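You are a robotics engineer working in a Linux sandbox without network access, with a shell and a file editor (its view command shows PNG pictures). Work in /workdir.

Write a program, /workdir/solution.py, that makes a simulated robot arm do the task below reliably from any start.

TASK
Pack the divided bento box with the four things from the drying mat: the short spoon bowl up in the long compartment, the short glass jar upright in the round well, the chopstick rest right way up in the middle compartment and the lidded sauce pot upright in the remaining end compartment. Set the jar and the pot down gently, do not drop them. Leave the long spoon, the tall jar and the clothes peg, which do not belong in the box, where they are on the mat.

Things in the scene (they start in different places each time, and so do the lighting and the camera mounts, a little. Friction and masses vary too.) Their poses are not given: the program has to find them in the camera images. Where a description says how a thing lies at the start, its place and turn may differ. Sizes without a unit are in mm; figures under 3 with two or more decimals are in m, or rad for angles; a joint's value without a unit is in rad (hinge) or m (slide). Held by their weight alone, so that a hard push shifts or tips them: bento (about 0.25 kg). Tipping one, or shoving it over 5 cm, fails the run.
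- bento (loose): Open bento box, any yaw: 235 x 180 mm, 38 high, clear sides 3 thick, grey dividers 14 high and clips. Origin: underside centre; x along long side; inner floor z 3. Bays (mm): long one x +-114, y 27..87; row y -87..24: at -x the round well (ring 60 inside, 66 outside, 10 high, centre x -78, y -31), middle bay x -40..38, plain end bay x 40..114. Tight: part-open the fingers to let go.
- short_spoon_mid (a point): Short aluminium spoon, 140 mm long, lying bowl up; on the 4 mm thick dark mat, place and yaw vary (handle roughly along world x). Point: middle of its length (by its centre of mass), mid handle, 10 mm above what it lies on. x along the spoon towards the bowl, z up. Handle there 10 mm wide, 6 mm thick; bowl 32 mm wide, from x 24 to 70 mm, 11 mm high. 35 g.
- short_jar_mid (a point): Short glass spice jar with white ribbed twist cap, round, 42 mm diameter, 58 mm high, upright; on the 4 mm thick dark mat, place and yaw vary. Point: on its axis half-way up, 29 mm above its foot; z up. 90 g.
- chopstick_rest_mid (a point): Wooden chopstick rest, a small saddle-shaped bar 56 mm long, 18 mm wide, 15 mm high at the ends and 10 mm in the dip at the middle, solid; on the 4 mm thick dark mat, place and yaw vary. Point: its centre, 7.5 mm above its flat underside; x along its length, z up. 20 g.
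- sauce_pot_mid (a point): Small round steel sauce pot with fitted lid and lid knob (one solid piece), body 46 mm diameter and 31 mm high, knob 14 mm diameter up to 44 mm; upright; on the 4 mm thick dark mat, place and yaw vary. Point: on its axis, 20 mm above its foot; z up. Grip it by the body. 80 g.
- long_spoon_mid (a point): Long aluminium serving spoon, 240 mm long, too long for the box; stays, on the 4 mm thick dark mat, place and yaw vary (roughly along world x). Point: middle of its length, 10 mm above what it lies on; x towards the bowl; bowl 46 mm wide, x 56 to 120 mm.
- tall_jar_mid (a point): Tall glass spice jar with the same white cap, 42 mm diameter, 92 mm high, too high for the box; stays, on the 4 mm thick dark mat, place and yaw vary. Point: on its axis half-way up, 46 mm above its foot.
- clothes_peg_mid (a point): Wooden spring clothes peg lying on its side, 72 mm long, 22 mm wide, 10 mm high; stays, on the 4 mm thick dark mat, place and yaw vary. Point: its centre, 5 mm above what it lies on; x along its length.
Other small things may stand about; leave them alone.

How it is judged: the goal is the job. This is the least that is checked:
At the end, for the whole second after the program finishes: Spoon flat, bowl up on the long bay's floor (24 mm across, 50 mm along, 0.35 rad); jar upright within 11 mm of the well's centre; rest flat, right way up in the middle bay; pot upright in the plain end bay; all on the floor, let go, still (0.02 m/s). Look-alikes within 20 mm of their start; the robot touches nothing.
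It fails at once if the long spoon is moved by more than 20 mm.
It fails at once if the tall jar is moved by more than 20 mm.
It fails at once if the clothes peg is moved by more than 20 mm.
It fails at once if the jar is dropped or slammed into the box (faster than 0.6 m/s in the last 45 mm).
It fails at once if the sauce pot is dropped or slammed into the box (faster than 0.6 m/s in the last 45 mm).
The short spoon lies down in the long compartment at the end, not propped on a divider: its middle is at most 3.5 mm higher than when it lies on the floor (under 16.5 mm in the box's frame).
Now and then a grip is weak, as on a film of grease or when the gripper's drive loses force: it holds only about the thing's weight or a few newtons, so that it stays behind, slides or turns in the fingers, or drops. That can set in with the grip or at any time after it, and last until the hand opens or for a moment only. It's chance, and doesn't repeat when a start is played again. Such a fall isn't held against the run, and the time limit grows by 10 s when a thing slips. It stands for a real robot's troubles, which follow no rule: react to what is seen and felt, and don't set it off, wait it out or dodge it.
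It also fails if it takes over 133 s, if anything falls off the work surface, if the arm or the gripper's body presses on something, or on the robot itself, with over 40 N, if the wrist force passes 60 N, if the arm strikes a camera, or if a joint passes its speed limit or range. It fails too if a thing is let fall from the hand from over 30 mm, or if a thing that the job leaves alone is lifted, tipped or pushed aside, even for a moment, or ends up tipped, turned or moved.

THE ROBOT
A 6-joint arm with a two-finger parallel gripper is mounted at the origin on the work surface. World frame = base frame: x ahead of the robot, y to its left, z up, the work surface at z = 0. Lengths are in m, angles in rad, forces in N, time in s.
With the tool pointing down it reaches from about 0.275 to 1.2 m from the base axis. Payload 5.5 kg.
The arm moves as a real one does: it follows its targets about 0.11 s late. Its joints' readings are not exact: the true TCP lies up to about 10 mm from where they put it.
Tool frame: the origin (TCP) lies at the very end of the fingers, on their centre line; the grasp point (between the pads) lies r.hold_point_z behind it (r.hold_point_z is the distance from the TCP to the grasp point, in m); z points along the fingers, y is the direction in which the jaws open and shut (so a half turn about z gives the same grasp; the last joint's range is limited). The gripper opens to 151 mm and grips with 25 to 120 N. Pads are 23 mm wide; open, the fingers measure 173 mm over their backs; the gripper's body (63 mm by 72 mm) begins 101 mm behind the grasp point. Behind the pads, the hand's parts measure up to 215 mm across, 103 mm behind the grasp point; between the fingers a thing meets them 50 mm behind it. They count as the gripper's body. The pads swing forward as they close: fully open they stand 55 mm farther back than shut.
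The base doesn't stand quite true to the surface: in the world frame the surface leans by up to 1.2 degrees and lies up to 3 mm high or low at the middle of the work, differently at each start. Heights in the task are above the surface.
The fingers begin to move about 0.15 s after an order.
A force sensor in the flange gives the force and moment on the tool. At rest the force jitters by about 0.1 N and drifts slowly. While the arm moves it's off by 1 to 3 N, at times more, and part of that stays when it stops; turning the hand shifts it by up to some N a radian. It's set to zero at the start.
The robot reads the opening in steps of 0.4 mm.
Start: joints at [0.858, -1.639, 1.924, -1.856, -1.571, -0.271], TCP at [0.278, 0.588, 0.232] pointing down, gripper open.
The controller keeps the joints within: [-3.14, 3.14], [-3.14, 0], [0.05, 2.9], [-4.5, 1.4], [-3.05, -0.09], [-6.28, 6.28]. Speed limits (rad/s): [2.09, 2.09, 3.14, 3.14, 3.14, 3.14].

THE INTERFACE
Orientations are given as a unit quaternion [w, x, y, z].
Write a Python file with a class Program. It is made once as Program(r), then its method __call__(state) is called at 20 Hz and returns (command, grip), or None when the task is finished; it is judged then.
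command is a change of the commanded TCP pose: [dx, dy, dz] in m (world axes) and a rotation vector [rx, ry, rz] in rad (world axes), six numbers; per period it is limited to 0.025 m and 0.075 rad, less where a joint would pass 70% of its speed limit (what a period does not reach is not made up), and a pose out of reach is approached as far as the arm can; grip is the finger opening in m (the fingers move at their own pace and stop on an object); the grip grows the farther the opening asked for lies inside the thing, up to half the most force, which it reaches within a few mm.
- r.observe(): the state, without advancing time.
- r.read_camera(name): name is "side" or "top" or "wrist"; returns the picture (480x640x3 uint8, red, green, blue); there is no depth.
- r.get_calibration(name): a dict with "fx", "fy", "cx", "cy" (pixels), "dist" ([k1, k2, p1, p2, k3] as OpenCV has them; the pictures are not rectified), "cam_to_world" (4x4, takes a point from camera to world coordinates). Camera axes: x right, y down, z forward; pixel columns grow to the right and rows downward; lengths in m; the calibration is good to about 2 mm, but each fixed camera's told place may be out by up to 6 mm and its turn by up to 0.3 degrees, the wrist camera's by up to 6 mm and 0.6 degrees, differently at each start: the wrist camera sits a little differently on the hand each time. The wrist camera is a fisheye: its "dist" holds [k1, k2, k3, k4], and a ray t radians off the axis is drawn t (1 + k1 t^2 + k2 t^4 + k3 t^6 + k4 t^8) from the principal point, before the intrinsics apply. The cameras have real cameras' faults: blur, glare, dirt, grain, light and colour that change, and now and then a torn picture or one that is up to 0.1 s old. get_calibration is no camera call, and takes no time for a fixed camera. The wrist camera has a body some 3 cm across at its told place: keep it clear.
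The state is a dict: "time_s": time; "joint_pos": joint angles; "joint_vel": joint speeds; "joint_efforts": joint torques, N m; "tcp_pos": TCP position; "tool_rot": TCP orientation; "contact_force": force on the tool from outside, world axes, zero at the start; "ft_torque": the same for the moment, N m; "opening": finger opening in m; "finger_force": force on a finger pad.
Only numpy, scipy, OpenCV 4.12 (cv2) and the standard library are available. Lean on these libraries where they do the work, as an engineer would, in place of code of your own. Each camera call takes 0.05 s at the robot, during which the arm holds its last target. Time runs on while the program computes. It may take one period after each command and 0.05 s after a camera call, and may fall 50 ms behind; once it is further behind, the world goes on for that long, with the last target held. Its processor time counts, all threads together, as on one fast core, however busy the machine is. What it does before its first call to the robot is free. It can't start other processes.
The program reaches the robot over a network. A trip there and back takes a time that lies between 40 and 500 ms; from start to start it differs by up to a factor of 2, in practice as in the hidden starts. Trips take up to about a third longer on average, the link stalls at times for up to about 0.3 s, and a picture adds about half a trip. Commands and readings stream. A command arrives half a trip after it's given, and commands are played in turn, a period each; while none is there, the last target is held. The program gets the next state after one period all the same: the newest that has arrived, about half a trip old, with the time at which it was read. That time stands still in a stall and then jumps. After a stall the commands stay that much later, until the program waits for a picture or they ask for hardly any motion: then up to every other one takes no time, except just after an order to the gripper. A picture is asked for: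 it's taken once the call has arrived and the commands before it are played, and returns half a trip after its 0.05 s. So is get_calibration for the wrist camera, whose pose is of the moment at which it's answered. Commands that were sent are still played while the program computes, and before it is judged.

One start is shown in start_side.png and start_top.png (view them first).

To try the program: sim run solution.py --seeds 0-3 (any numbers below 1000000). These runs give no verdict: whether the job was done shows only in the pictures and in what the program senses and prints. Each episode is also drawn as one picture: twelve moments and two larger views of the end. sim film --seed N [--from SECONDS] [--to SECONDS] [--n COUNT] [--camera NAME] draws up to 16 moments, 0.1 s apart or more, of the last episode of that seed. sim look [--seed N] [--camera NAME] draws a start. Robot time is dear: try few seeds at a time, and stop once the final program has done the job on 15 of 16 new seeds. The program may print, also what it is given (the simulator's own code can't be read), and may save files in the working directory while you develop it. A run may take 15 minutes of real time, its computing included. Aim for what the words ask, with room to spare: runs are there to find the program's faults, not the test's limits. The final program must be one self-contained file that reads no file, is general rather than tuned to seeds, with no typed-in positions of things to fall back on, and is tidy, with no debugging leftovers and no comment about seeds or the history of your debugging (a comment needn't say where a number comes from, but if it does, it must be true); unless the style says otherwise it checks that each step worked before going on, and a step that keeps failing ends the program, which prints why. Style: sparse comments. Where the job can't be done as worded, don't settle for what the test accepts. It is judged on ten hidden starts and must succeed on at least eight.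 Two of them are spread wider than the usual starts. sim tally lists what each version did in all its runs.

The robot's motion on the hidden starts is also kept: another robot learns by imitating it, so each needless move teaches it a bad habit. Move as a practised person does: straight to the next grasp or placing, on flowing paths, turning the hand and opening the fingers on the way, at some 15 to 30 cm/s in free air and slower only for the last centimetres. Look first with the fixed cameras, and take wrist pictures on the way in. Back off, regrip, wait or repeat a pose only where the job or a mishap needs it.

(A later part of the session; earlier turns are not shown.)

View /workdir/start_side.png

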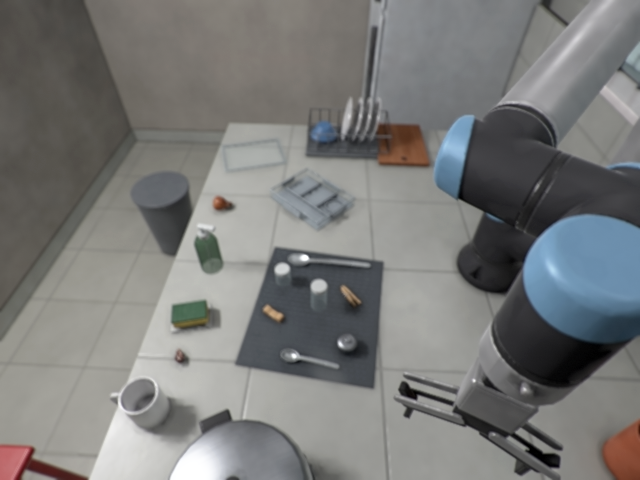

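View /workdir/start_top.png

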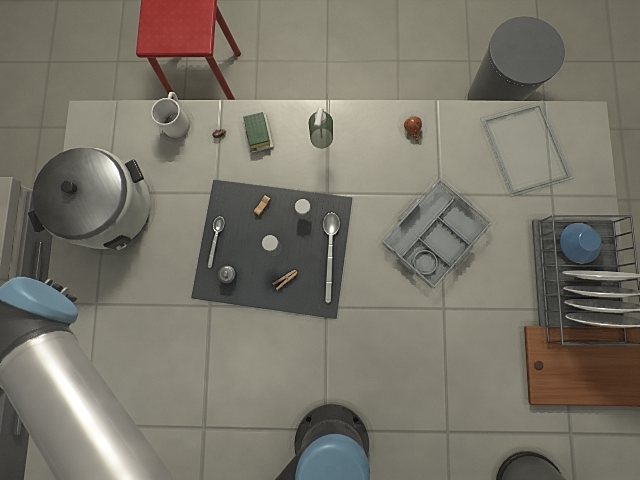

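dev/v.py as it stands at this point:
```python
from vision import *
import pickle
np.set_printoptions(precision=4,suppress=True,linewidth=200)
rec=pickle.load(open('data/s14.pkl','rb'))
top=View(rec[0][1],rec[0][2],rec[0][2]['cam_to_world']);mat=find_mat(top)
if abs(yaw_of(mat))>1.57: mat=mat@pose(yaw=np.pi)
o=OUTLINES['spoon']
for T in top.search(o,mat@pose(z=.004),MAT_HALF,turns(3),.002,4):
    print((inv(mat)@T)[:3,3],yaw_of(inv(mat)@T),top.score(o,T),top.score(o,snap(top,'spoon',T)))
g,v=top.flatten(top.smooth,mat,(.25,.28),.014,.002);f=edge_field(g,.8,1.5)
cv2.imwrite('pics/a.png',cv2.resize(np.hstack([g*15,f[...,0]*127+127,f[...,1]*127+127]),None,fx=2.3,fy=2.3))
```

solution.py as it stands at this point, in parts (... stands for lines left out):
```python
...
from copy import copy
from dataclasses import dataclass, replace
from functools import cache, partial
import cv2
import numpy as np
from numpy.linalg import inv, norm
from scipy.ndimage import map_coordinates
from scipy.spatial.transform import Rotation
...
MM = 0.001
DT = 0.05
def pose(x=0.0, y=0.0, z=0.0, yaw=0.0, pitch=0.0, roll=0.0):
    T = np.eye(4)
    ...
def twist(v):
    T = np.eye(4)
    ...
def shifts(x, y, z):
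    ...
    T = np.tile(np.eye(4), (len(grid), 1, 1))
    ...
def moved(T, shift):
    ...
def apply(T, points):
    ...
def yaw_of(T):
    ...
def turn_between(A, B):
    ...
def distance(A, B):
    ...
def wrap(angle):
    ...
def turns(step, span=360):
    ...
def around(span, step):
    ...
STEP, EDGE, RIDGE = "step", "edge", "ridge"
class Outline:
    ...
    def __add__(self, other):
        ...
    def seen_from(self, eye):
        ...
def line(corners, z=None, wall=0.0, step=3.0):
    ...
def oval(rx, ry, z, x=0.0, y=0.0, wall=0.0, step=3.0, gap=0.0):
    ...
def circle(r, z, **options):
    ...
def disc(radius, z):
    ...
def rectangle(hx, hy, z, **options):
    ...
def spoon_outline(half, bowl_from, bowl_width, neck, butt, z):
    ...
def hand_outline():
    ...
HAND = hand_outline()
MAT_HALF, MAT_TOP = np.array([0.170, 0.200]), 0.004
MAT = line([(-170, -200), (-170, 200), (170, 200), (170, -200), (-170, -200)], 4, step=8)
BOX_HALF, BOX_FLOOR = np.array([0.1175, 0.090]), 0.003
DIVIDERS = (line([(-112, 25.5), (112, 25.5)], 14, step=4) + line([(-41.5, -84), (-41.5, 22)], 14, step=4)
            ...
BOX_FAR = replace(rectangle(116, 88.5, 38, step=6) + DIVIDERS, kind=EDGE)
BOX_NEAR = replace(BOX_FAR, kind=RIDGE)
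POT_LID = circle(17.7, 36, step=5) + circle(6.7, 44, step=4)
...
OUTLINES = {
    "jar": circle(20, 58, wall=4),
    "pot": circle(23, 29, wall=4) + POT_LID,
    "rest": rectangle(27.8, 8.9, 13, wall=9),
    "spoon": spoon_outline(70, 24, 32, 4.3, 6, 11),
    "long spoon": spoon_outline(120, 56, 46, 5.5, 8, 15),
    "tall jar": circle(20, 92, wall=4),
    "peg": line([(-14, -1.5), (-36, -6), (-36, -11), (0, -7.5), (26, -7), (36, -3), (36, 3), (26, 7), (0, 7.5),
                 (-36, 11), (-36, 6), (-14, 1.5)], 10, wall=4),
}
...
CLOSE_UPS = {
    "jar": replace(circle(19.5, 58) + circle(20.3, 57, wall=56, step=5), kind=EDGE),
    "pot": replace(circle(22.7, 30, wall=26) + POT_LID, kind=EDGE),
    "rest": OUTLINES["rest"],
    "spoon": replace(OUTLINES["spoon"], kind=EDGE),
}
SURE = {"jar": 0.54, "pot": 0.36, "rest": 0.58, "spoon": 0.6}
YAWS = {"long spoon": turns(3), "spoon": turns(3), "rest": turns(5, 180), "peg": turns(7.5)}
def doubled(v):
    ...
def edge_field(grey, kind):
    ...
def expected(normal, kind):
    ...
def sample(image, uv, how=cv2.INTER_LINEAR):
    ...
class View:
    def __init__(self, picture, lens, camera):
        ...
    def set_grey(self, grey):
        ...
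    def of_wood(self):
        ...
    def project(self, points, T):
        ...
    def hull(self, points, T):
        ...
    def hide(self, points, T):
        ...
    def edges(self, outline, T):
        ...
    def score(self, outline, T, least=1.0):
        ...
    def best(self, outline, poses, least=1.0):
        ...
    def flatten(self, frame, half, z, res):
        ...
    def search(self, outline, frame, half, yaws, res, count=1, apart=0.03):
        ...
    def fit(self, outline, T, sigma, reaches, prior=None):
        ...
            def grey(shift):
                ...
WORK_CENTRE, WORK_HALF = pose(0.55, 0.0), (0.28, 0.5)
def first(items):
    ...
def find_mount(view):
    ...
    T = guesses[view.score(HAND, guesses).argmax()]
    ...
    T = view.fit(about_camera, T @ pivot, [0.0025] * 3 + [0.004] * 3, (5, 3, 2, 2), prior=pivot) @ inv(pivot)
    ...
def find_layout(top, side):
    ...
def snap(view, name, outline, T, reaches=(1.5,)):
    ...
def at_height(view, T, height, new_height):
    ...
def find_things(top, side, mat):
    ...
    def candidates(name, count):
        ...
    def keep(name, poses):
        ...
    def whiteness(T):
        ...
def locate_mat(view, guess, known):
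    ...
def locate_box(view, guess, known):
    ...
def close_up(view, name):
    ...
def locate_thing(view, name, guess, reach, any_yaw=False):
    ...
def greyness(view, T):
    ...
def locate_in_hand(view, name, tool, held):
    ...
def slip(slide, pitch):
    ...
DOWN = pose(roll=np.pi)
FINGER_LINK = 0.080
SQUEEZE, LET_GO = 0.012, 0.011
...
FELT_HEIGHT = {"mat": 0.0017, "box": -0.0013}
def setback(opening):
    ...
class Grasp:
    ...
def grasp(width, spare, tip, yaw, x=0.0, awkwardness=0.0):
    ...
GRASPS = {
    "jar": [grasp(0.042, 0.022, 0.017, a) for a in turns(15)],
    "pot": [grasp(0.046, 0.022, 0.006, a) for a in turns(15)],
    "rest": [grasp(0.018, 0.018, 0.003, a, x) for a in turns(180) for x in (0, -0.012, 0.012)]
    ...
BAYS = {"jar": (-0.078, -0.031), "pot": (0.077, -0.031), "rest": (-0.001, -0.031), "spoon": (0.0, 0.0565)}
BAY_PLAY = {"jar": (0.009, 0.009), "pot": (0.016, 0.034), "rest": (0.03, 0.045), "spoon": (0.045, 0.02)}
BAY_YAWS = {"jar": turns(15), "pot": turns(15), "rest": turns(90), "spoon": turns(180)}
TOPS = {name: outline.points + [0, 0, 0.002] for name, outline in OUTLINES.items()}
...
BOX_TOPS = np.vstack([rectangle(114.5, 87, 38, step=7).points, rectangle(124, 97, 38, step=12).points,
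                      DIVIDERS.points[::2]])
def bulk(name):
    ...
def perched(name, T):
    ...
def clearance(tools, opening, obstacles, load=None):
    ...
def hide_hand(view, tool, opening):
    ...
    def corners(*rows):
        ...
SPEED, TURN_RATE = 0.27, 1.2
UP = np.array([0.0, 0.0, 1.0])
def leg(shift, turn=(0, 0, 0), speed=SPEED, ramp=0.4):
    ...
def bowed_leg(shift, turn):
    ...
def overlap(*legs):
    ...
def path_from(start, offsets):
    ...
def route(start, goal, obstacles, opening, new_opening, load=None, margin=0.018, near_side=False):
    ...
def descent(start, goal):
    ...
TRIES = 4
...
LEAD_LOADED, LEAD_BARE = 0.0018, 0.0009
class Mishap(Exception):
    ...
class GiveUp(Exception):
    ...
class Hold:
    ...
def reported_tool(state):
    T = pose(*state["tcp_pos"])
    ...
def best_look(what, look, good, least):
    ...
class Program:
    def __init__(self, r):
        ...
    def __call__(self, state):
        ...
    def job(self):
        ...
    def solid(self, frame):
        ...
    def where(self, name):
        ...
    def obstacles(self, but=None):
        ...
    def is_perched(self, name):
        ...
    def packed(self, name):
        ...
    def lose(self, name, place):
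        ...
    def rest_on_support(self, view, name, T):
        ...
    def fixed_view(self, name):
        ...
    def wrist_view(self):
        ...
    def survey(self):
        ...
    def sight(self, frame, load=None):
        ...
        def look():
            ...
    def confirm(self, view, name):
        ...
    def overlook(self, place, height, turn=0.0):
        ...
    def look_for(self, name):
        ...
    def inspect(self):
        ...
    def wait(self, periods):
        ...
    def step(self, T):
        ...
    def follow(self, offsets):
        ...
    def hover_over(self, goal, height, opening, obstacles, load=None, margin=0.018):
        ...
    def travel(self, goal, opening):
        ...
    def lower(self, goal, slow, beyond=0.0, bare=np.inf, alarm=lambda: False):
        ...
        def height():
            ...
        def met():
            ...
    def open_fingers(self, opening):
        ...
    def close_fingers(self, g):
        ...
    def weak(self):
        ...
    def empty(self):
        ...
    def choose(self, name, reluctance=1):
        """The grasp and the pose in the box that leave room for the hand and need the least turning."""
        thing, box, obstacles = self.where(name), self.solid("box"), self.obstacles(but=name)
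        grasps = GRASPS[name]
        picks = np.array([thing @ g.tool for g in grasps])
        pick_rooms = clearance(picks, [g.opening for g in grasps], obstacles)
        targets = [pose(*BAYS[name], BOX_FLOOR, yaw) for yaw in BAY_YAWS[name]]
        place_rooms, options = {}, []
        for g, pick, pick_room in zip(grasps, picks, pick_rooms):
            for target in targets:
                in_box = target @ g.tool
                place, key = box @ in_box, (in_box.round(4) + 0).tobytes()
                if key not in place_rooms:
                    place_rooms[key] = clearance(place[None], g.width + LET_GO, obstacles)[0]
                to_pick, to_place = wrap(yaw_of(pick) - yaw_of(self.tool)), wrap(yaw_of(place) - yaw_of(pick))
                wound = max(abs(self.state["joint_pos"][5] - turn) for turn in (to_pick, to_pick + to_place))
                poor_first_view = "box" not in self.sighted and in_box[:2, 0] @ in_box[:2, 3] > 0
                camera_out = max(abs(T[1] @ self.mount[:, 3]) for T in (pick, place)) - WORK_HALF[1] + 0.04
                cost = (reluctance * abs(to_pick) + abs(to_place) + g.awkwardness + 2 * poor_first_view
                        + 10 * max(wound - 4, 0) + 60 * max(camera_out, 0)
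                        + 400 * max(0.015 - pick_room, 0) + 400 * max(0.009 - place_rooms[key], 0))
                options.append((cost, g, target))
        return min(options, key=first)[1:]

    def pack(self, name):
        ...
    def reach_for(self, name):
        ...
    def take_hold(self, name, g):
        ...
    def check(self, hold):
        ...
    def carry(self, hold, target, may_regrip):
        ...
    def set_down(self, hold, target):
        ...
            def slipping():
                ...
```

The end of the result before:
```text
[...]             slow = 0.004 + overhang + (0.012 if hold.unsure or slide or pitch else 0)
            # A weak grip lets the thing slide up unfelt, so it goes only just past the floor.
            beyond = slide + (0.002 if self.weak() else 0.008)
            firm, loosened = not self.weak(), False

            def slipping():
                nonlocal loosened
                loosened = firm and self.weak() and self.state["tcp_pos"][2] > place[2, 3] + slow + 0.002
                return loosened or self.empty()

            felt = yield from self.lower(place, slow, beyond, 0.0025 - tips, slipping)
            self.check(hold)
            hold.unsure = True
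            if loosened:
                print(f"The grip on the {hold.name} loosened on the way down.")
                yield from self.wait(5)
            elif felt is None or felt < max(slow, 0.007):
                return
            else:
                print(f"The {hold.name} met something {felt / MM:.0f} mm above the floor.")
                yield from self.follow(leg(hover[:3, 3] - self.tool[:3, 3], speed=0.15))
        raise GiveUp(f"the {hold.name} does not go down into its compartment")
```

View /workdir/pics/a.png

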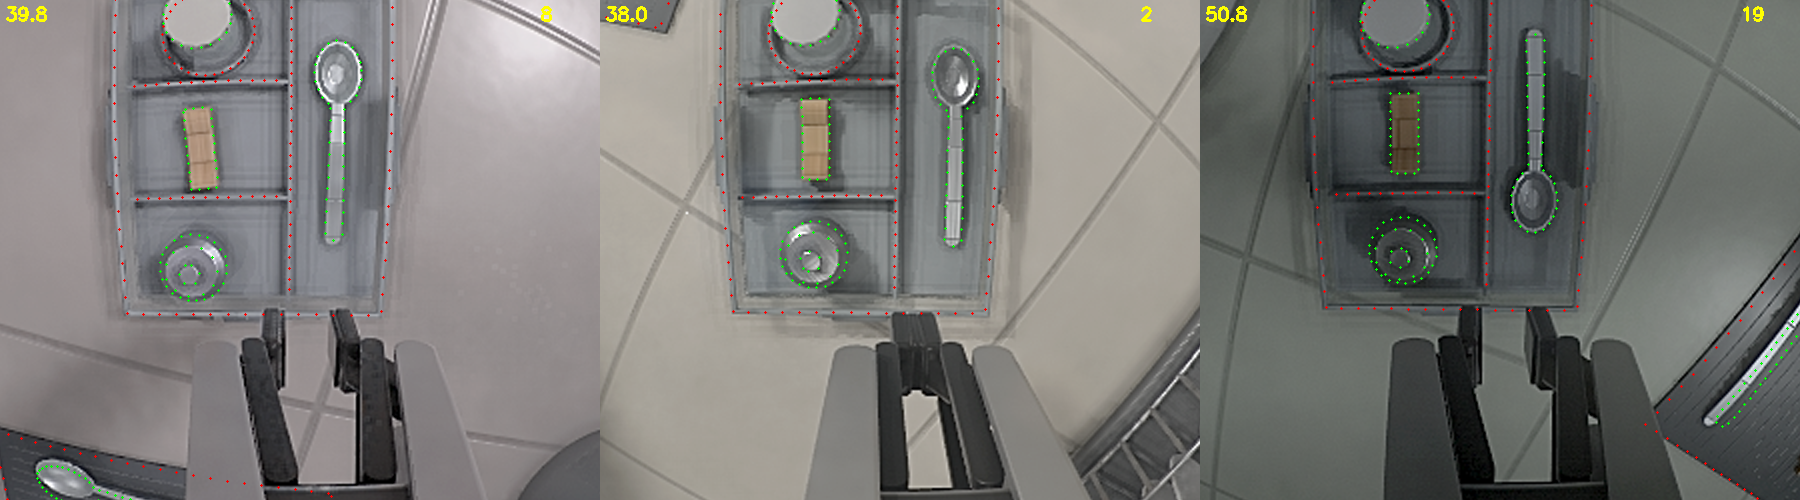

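```bash
cd /workdir; sed -i 's/^        """The grasp and the pose in the box that leave room for the hand and need the least turning."""/        """The grasp and the pose in the box that leave room for the hand and need the least turning.\n        `reluctance` weighs the turn before the grasp."""/' solution.py; md5sum solution.py; sim run solution.py --seeds 1000-1007 | tee dev/final1.log
cat > dev/ends.py <<'E'
import sys,re,cv2,numpy as np
fs=re.findall(r'seed (\d+) drawn, picture: (\S+)',open(sys.argv[1]).read());o=[]
for s,f in fs:
    im=cv2.imread(f);h=im.shape[0];a=im[h-450:];t=np.hstack([cv2.resize(a[110:260,220:400],(432,360),interpolation=cv2.INTER_CUBIC),cv2.resize(a[110:340,720:1090],(468,360))]);cv2.putText(t,s,(5,22),0,.7,(0,255,255),2);o.append(t)
cv2.imwrite('pics/a.png',np.vstack([np.hstack(o[i:i+2]) for i in range(0,len(o),2)]))
E
python3 dev/ends.py dev/final1.log
```

View /workdir/pics/a.png

```text
60ed3f019a22ee2a7f5ed787a6d244fb  solution.py
seed 1000: ran (44.44 s, 1.34 s of it while the program computed)
  peaks (forces smoothed over 0.04 s; joint_speed as a share of its limit): {'wrist_N': 17.43, 'joint_speed': 0.44}
  printed:
    The grip on the pot is weak; gripping again.
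    The grip on the spoon is weak; gripping again.
    All four things are seen in their places.
seed 1001: ran (39.02 s, 1.02 s of it while the program computed)
  peaks (forces smoothed over 0.04 s; joint_speed as a share of its limit): {'wrist_N': 17.26, 'joint_speed': 0.27}
  printed:
    All four things are seen in their places.
seed 1002: ran (36.15 s, 0.89 s of it while the program computed)
  peaks (forces smoothed over 0.04 s; joint_speed as a share of its limit): {'wrist_N': 15.91, 'joint_speed': 0.55}
  printed:
    All four things are seen in their places.
seed 1003: ran (41.07 s, 1.31 s of it while the program computed)
  peaks (forces smoothed over 0.04 s; joint_speed as a share of its limit): {'wrist_N': 17.85, 'joint_speed': 0.51}
  printed:
    All four things are seen in their places.
seed 1004: ran (41.18 s, 1.4 s of it while the program computed)
  peaks (forces smoothed over 0.04 s; joint_speed as a share of its limit): {'wrist_N': 21.04, 'joint_speed': 0.37}
  printed:
    All four things are seen in their places.
seed 1005: ran (38.18 s, 0.95 s of it while the program computed)
  peaks (forces smoothed over 0.04 s; joint_speed as a share of its limit): {'wrist_N': 15.25, 'joint_speed': 0.38}
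  printed:
    All four things are seen in their places.
seed 1006: ran (43.57 s, 1.53 s of it while the program computed)
  peaks (forces smoothed over 0.04 s; joint_speed as a share of its limit): {'wrist_N': 18.2, 'joint_speed': 0.34}
  printed:
    All four things are seen in their places.
seed 1007: ran (42.01 s, 0.76 s of it while the program computed)
  peaks (forces smoothed over 0.04 s; joint_speed as a share of its limit): {'wrist_N': 16.86, 'joint_speed': 0.36}
  printed:
    The grip on the spoon is weak; gripping again.
    The grip on the spoon is weak; gripping again.
    All four things are seen in their places.
seed 1000 drawn, picture: /workdir/pics/film_53_1000.png
seed 1001 drawn, picture: /workdir/pics/film_53_1001.png
seed 1002 drawn, picture: /workdir/pics/film_53_1002.png
seed 1003 drawn, picture: /workdir/pics/film_53_1003.png
seed 1004 drawn, picture: /workdir/pics/film_53_1004.png
seed 1005 drawn, picture: /workdir/pics/film_53_1005.png
seed 1006 drawn, picture: /workdir/pics/film_53_1006.png
seed 1007 drawn, picture: /workdir/pics/film_53_1007.png
8 run
```

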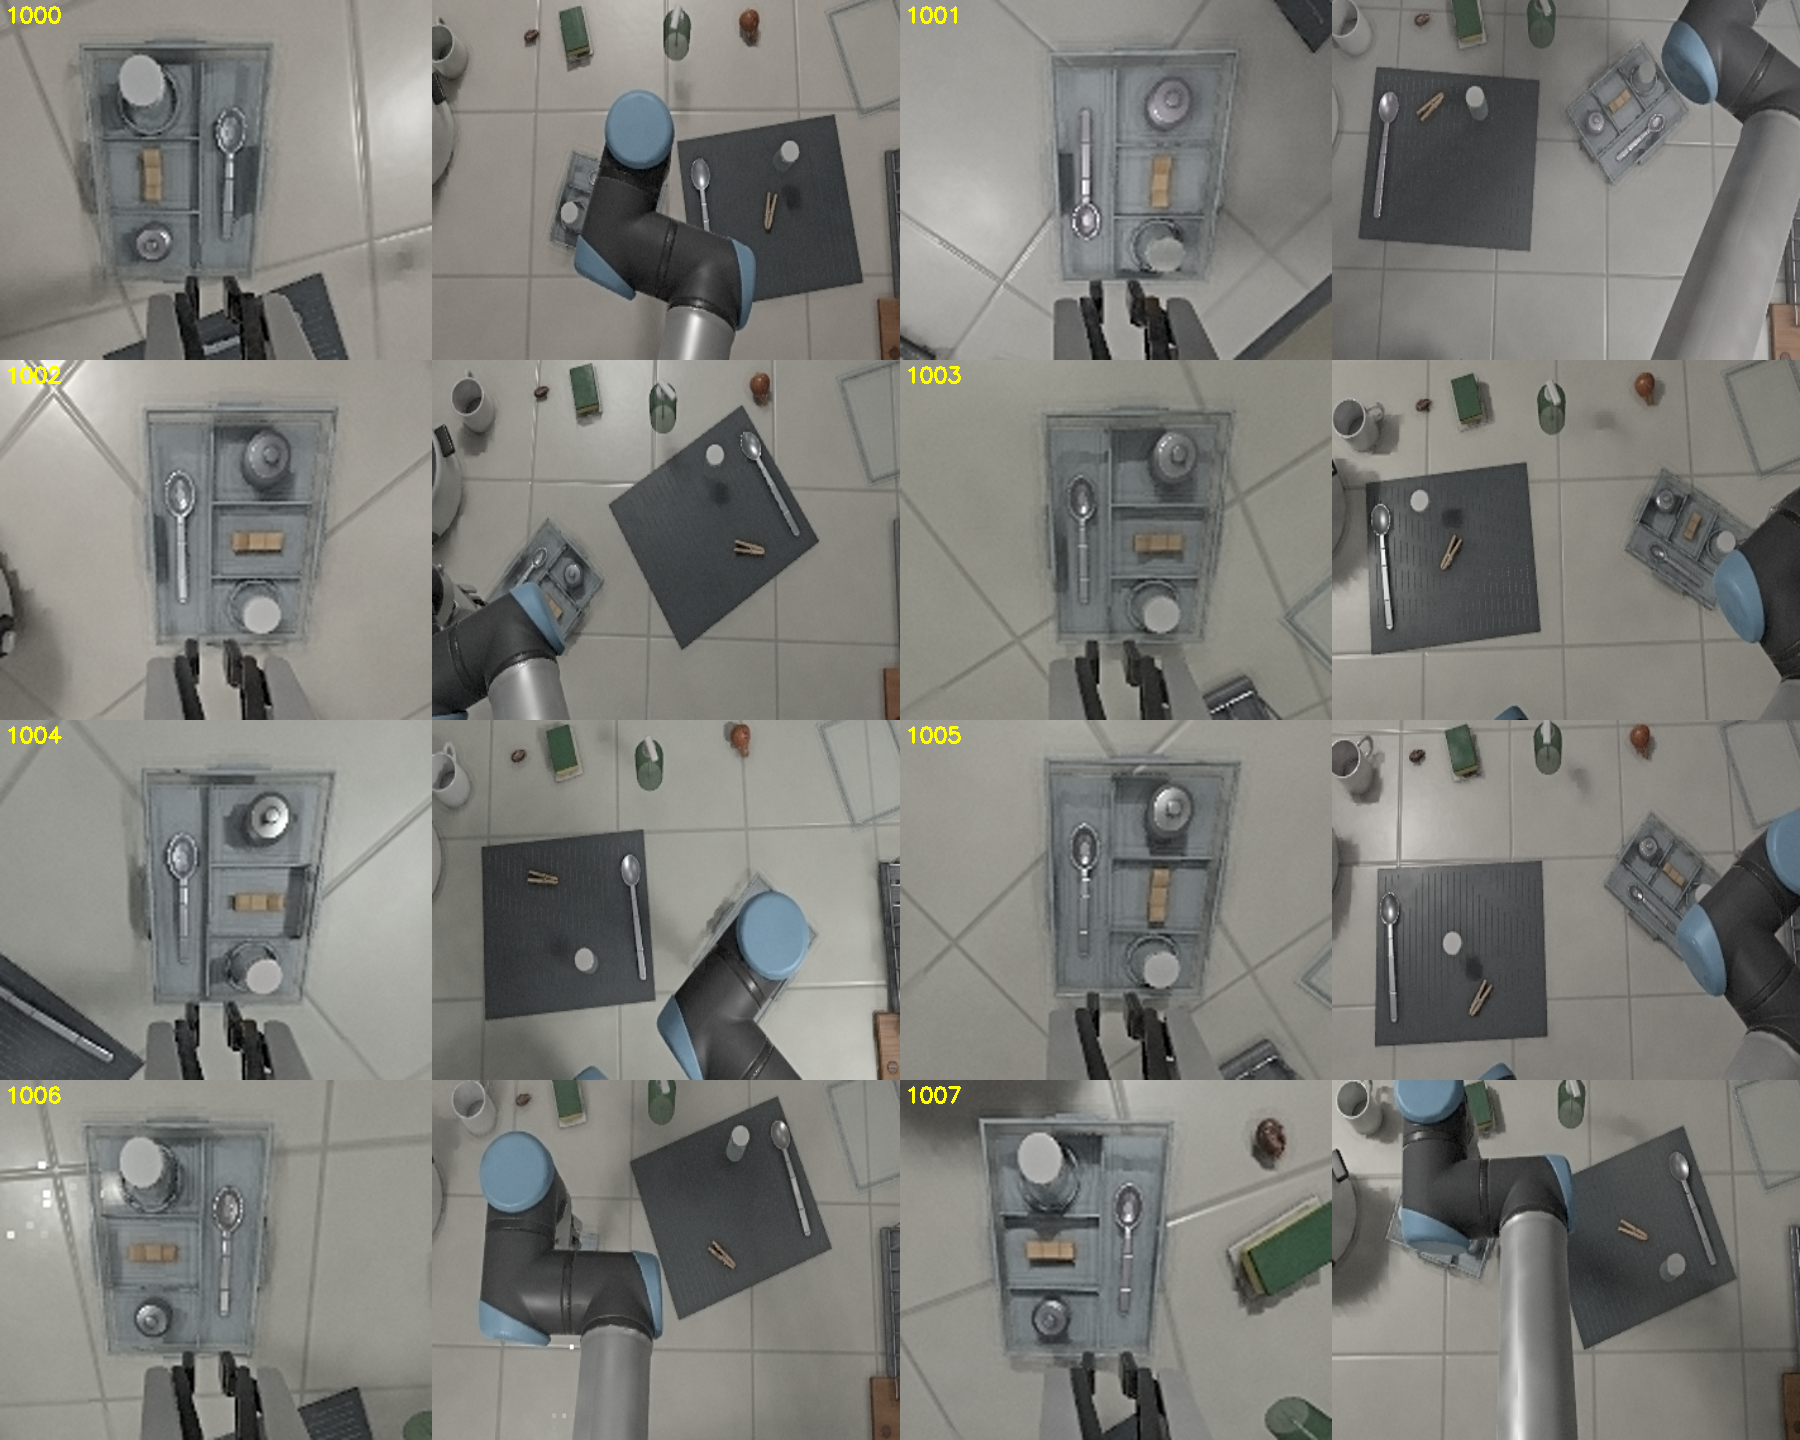

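```bash
cd /workdir; sim run solution.py --seeds 1008-1015 | tee dev/final2.log | grep -v drawn; python3 dev/ends.py dev/final2.log
```

View /workdir/pics/a.png

```text
seed 1008: ran (39.04 s, 1.05 s of it while the program computed)
  peaks (forces smoothed over 0.04 s; joint_speed as a share of its limit): {'wrist_N': 16.61, 'joint_speed': 0.33}
  printed:
    All four things are seen in their places.
seed 1009: ran (40.3 s, 0.98 s of it while the program computed)
  peaks (forces smoothed over 0.04 s; joint_speed as a share of its limit): {'wrist_N': 15.54, 'joint_speed': 0.28}
  printed:
    All four things are seen in their places.
seed 1010: ran (42.19 s, 1.14 s of it while the program computed)
  peaks (forces smoothed over 0.04 s; joint_speed as a share of its limit): {'wrist_N': 14.8, 'joint_speed': 0.34}
  printed:
    All four things are seen in their places.
seed 1011: ran (41.63 s, 0.98 s of it while the program computed)
  peaks (forces smoothed over 0.04 s; joint_speed as a share of its limit): {'wrist_N': 17.41, 'joint_speed': 0.53}
  printed:
    The grip on the jar is weak; gripping again.
    All four things are seen in their places.
seed 1012: ran (38.91 s, 1.0 s of it while the program computed)
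  peaks (forces smoothed over 0.04 s; joint_speed as a share of its limit): {'wrist_N': 15.15, 'joint_speed': 0.46}
  printed:
    All four things are seen in their places.
seed 1013: ran (42.56 s, 1.2 s of it while the program computed)
  peaks (forces smoothed over 0.04 s; joint_speed as a share of its limit): {'wrist_N': 16.57, 'joint_speed': 0.3}
  printed:
    The grip on the rest is weak; gripping again.
    All four things are seen in their places.
seed 1014: ran (37.73 s, 1.08 s of it while the program computed)
  peaks (forces smoothed over 0.04 s; joint_speed as a share of its limit): {'wrist_N': 16.36, 'joint_speed': 0.35}
  printed:
    The grip on the rest is weak; gripping again.
    All four things are seen in their places.
seed 1015: ran (45.45 s, 1.39 s of it while the program computed)
  peaks (forces smoothed over 0.04 s; joint_speed as a share of its limit): {'wrist_N': 17.95, 'joint_speed': 0.4}
  printed:
    The grip on the jar loosened on the way down.
    All four things are seen in their places.
8 run
```

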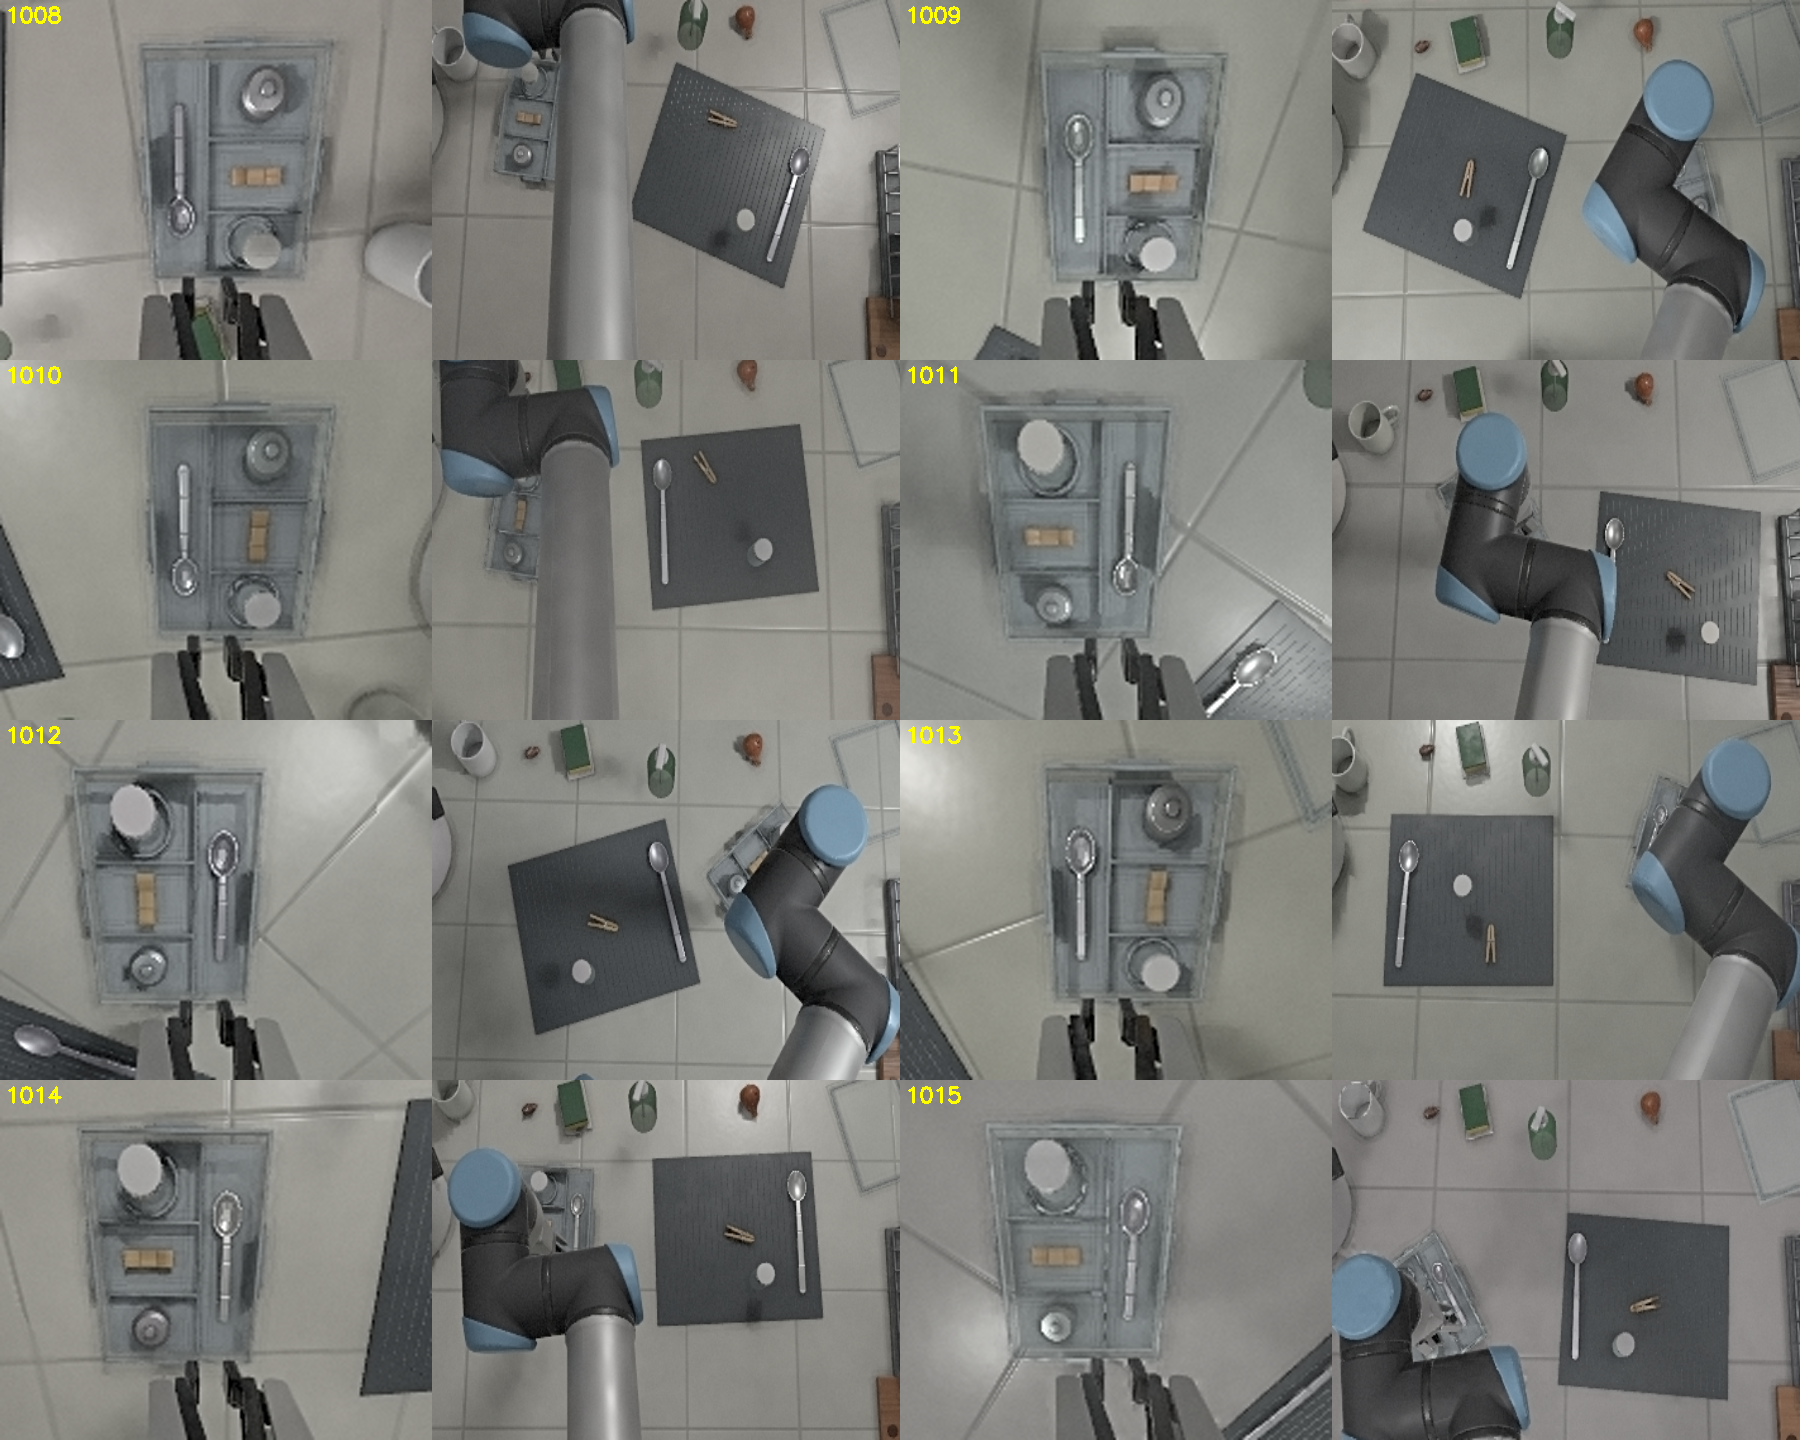

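```bash
cd /workdir; md5sum solution.py; wc -l solution.py; grep -nE "seed|DBG|pickle|open\(|log\(" solution.py; python3 - <<'E'
import ast,re
s=open('/workdir/solution.py').read();t=ast.parse(s)
names=[n.name for n in ast.walk(t) if isinstance(n,(ast.FunctionDef,ast.ClassDef))]+[x.id for n in t.body if isinstance(n,ast.Assign) for g in n.targets for x in ast.walk(g) if isinstance(x,ast.Name)]
print('unused:',[n for n in names if len(re.findall(r'\b'+n+r'\b',s))<2])
E
sim tally | tail -40
```

```text
60ed3f019a22ee2a7f5ed787a6d244fb  solution.py
1078 solution.py
unused: ['Program', '__add__', '__call__']
versions 1-4: 29 runs
version 5, dev/run.py: 3 runs, on seeds 9-11; peak wrist force 22 N, highest fall 0 mm, largest shift of a thing to be left alone 0 mm
version 6, dev/run.py: 1 runs, on seeds 12; peak wrist force 7 N, highest fall 42 mm, largest shift of a thing to be left alone 0 mm
version 7, dev/run.py: 1 runs, on seeds 13; peak wrist force 60 N, highest fall 36 mm, largest shift of a thing to be left alone 6 mm
version 8, dev/run.py: 1 runs, on seeds 14; peak wrist force 9 N, highest fall 96 mm, largest shift of a thing to be left alone 26 mm
version 9, dev/run.py: 1 runs, on seeds 13; peak wrist force 20 N, highest fall 84 mm, largest shift of a thing to be left alone 6 mm
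version 10, dev/run.py: 1 runs, on seeds 14; peak wrist force 13 N, highest fall 46 mm, largest shift of a thing to be left alone 0 mm
version 11, dev/run.py: 4 runs, on seeds 15-18; peak wrist force 33 N, highest fall 0 mm, largest shift of a thing to be left alone 0 mm
version 12, dev/run.py: 1 runs, on seeds 8; peak wrist force 79 N, highest fall 42 mm, largest shift of a thing to be left alone 0 mm
version 13, dev/run.py: 1 runs, on seeds 19; peak wrist force 20 N, highest fall 48 mm, largest shift of a thing to be left alone 0 mm
version 14, dev/run.py: 1 runs, on seeds 8; peak wrist force 20 N, highest fall 37 mm, largest shift of a thing to be left alone 0 mm
version 15, dev/run.py: 1 runs, on seeds 2; peak wrist force 18 N, highest fall 25 mm, largest shift of a thing to be left alone 0 mm
version 16, solution.py as it stands: 16 runs, on seeds 1000-1015; peak wrist force 21 N, highest fall 0 mm, largest shift of a thing to be left alone 0 mm
```

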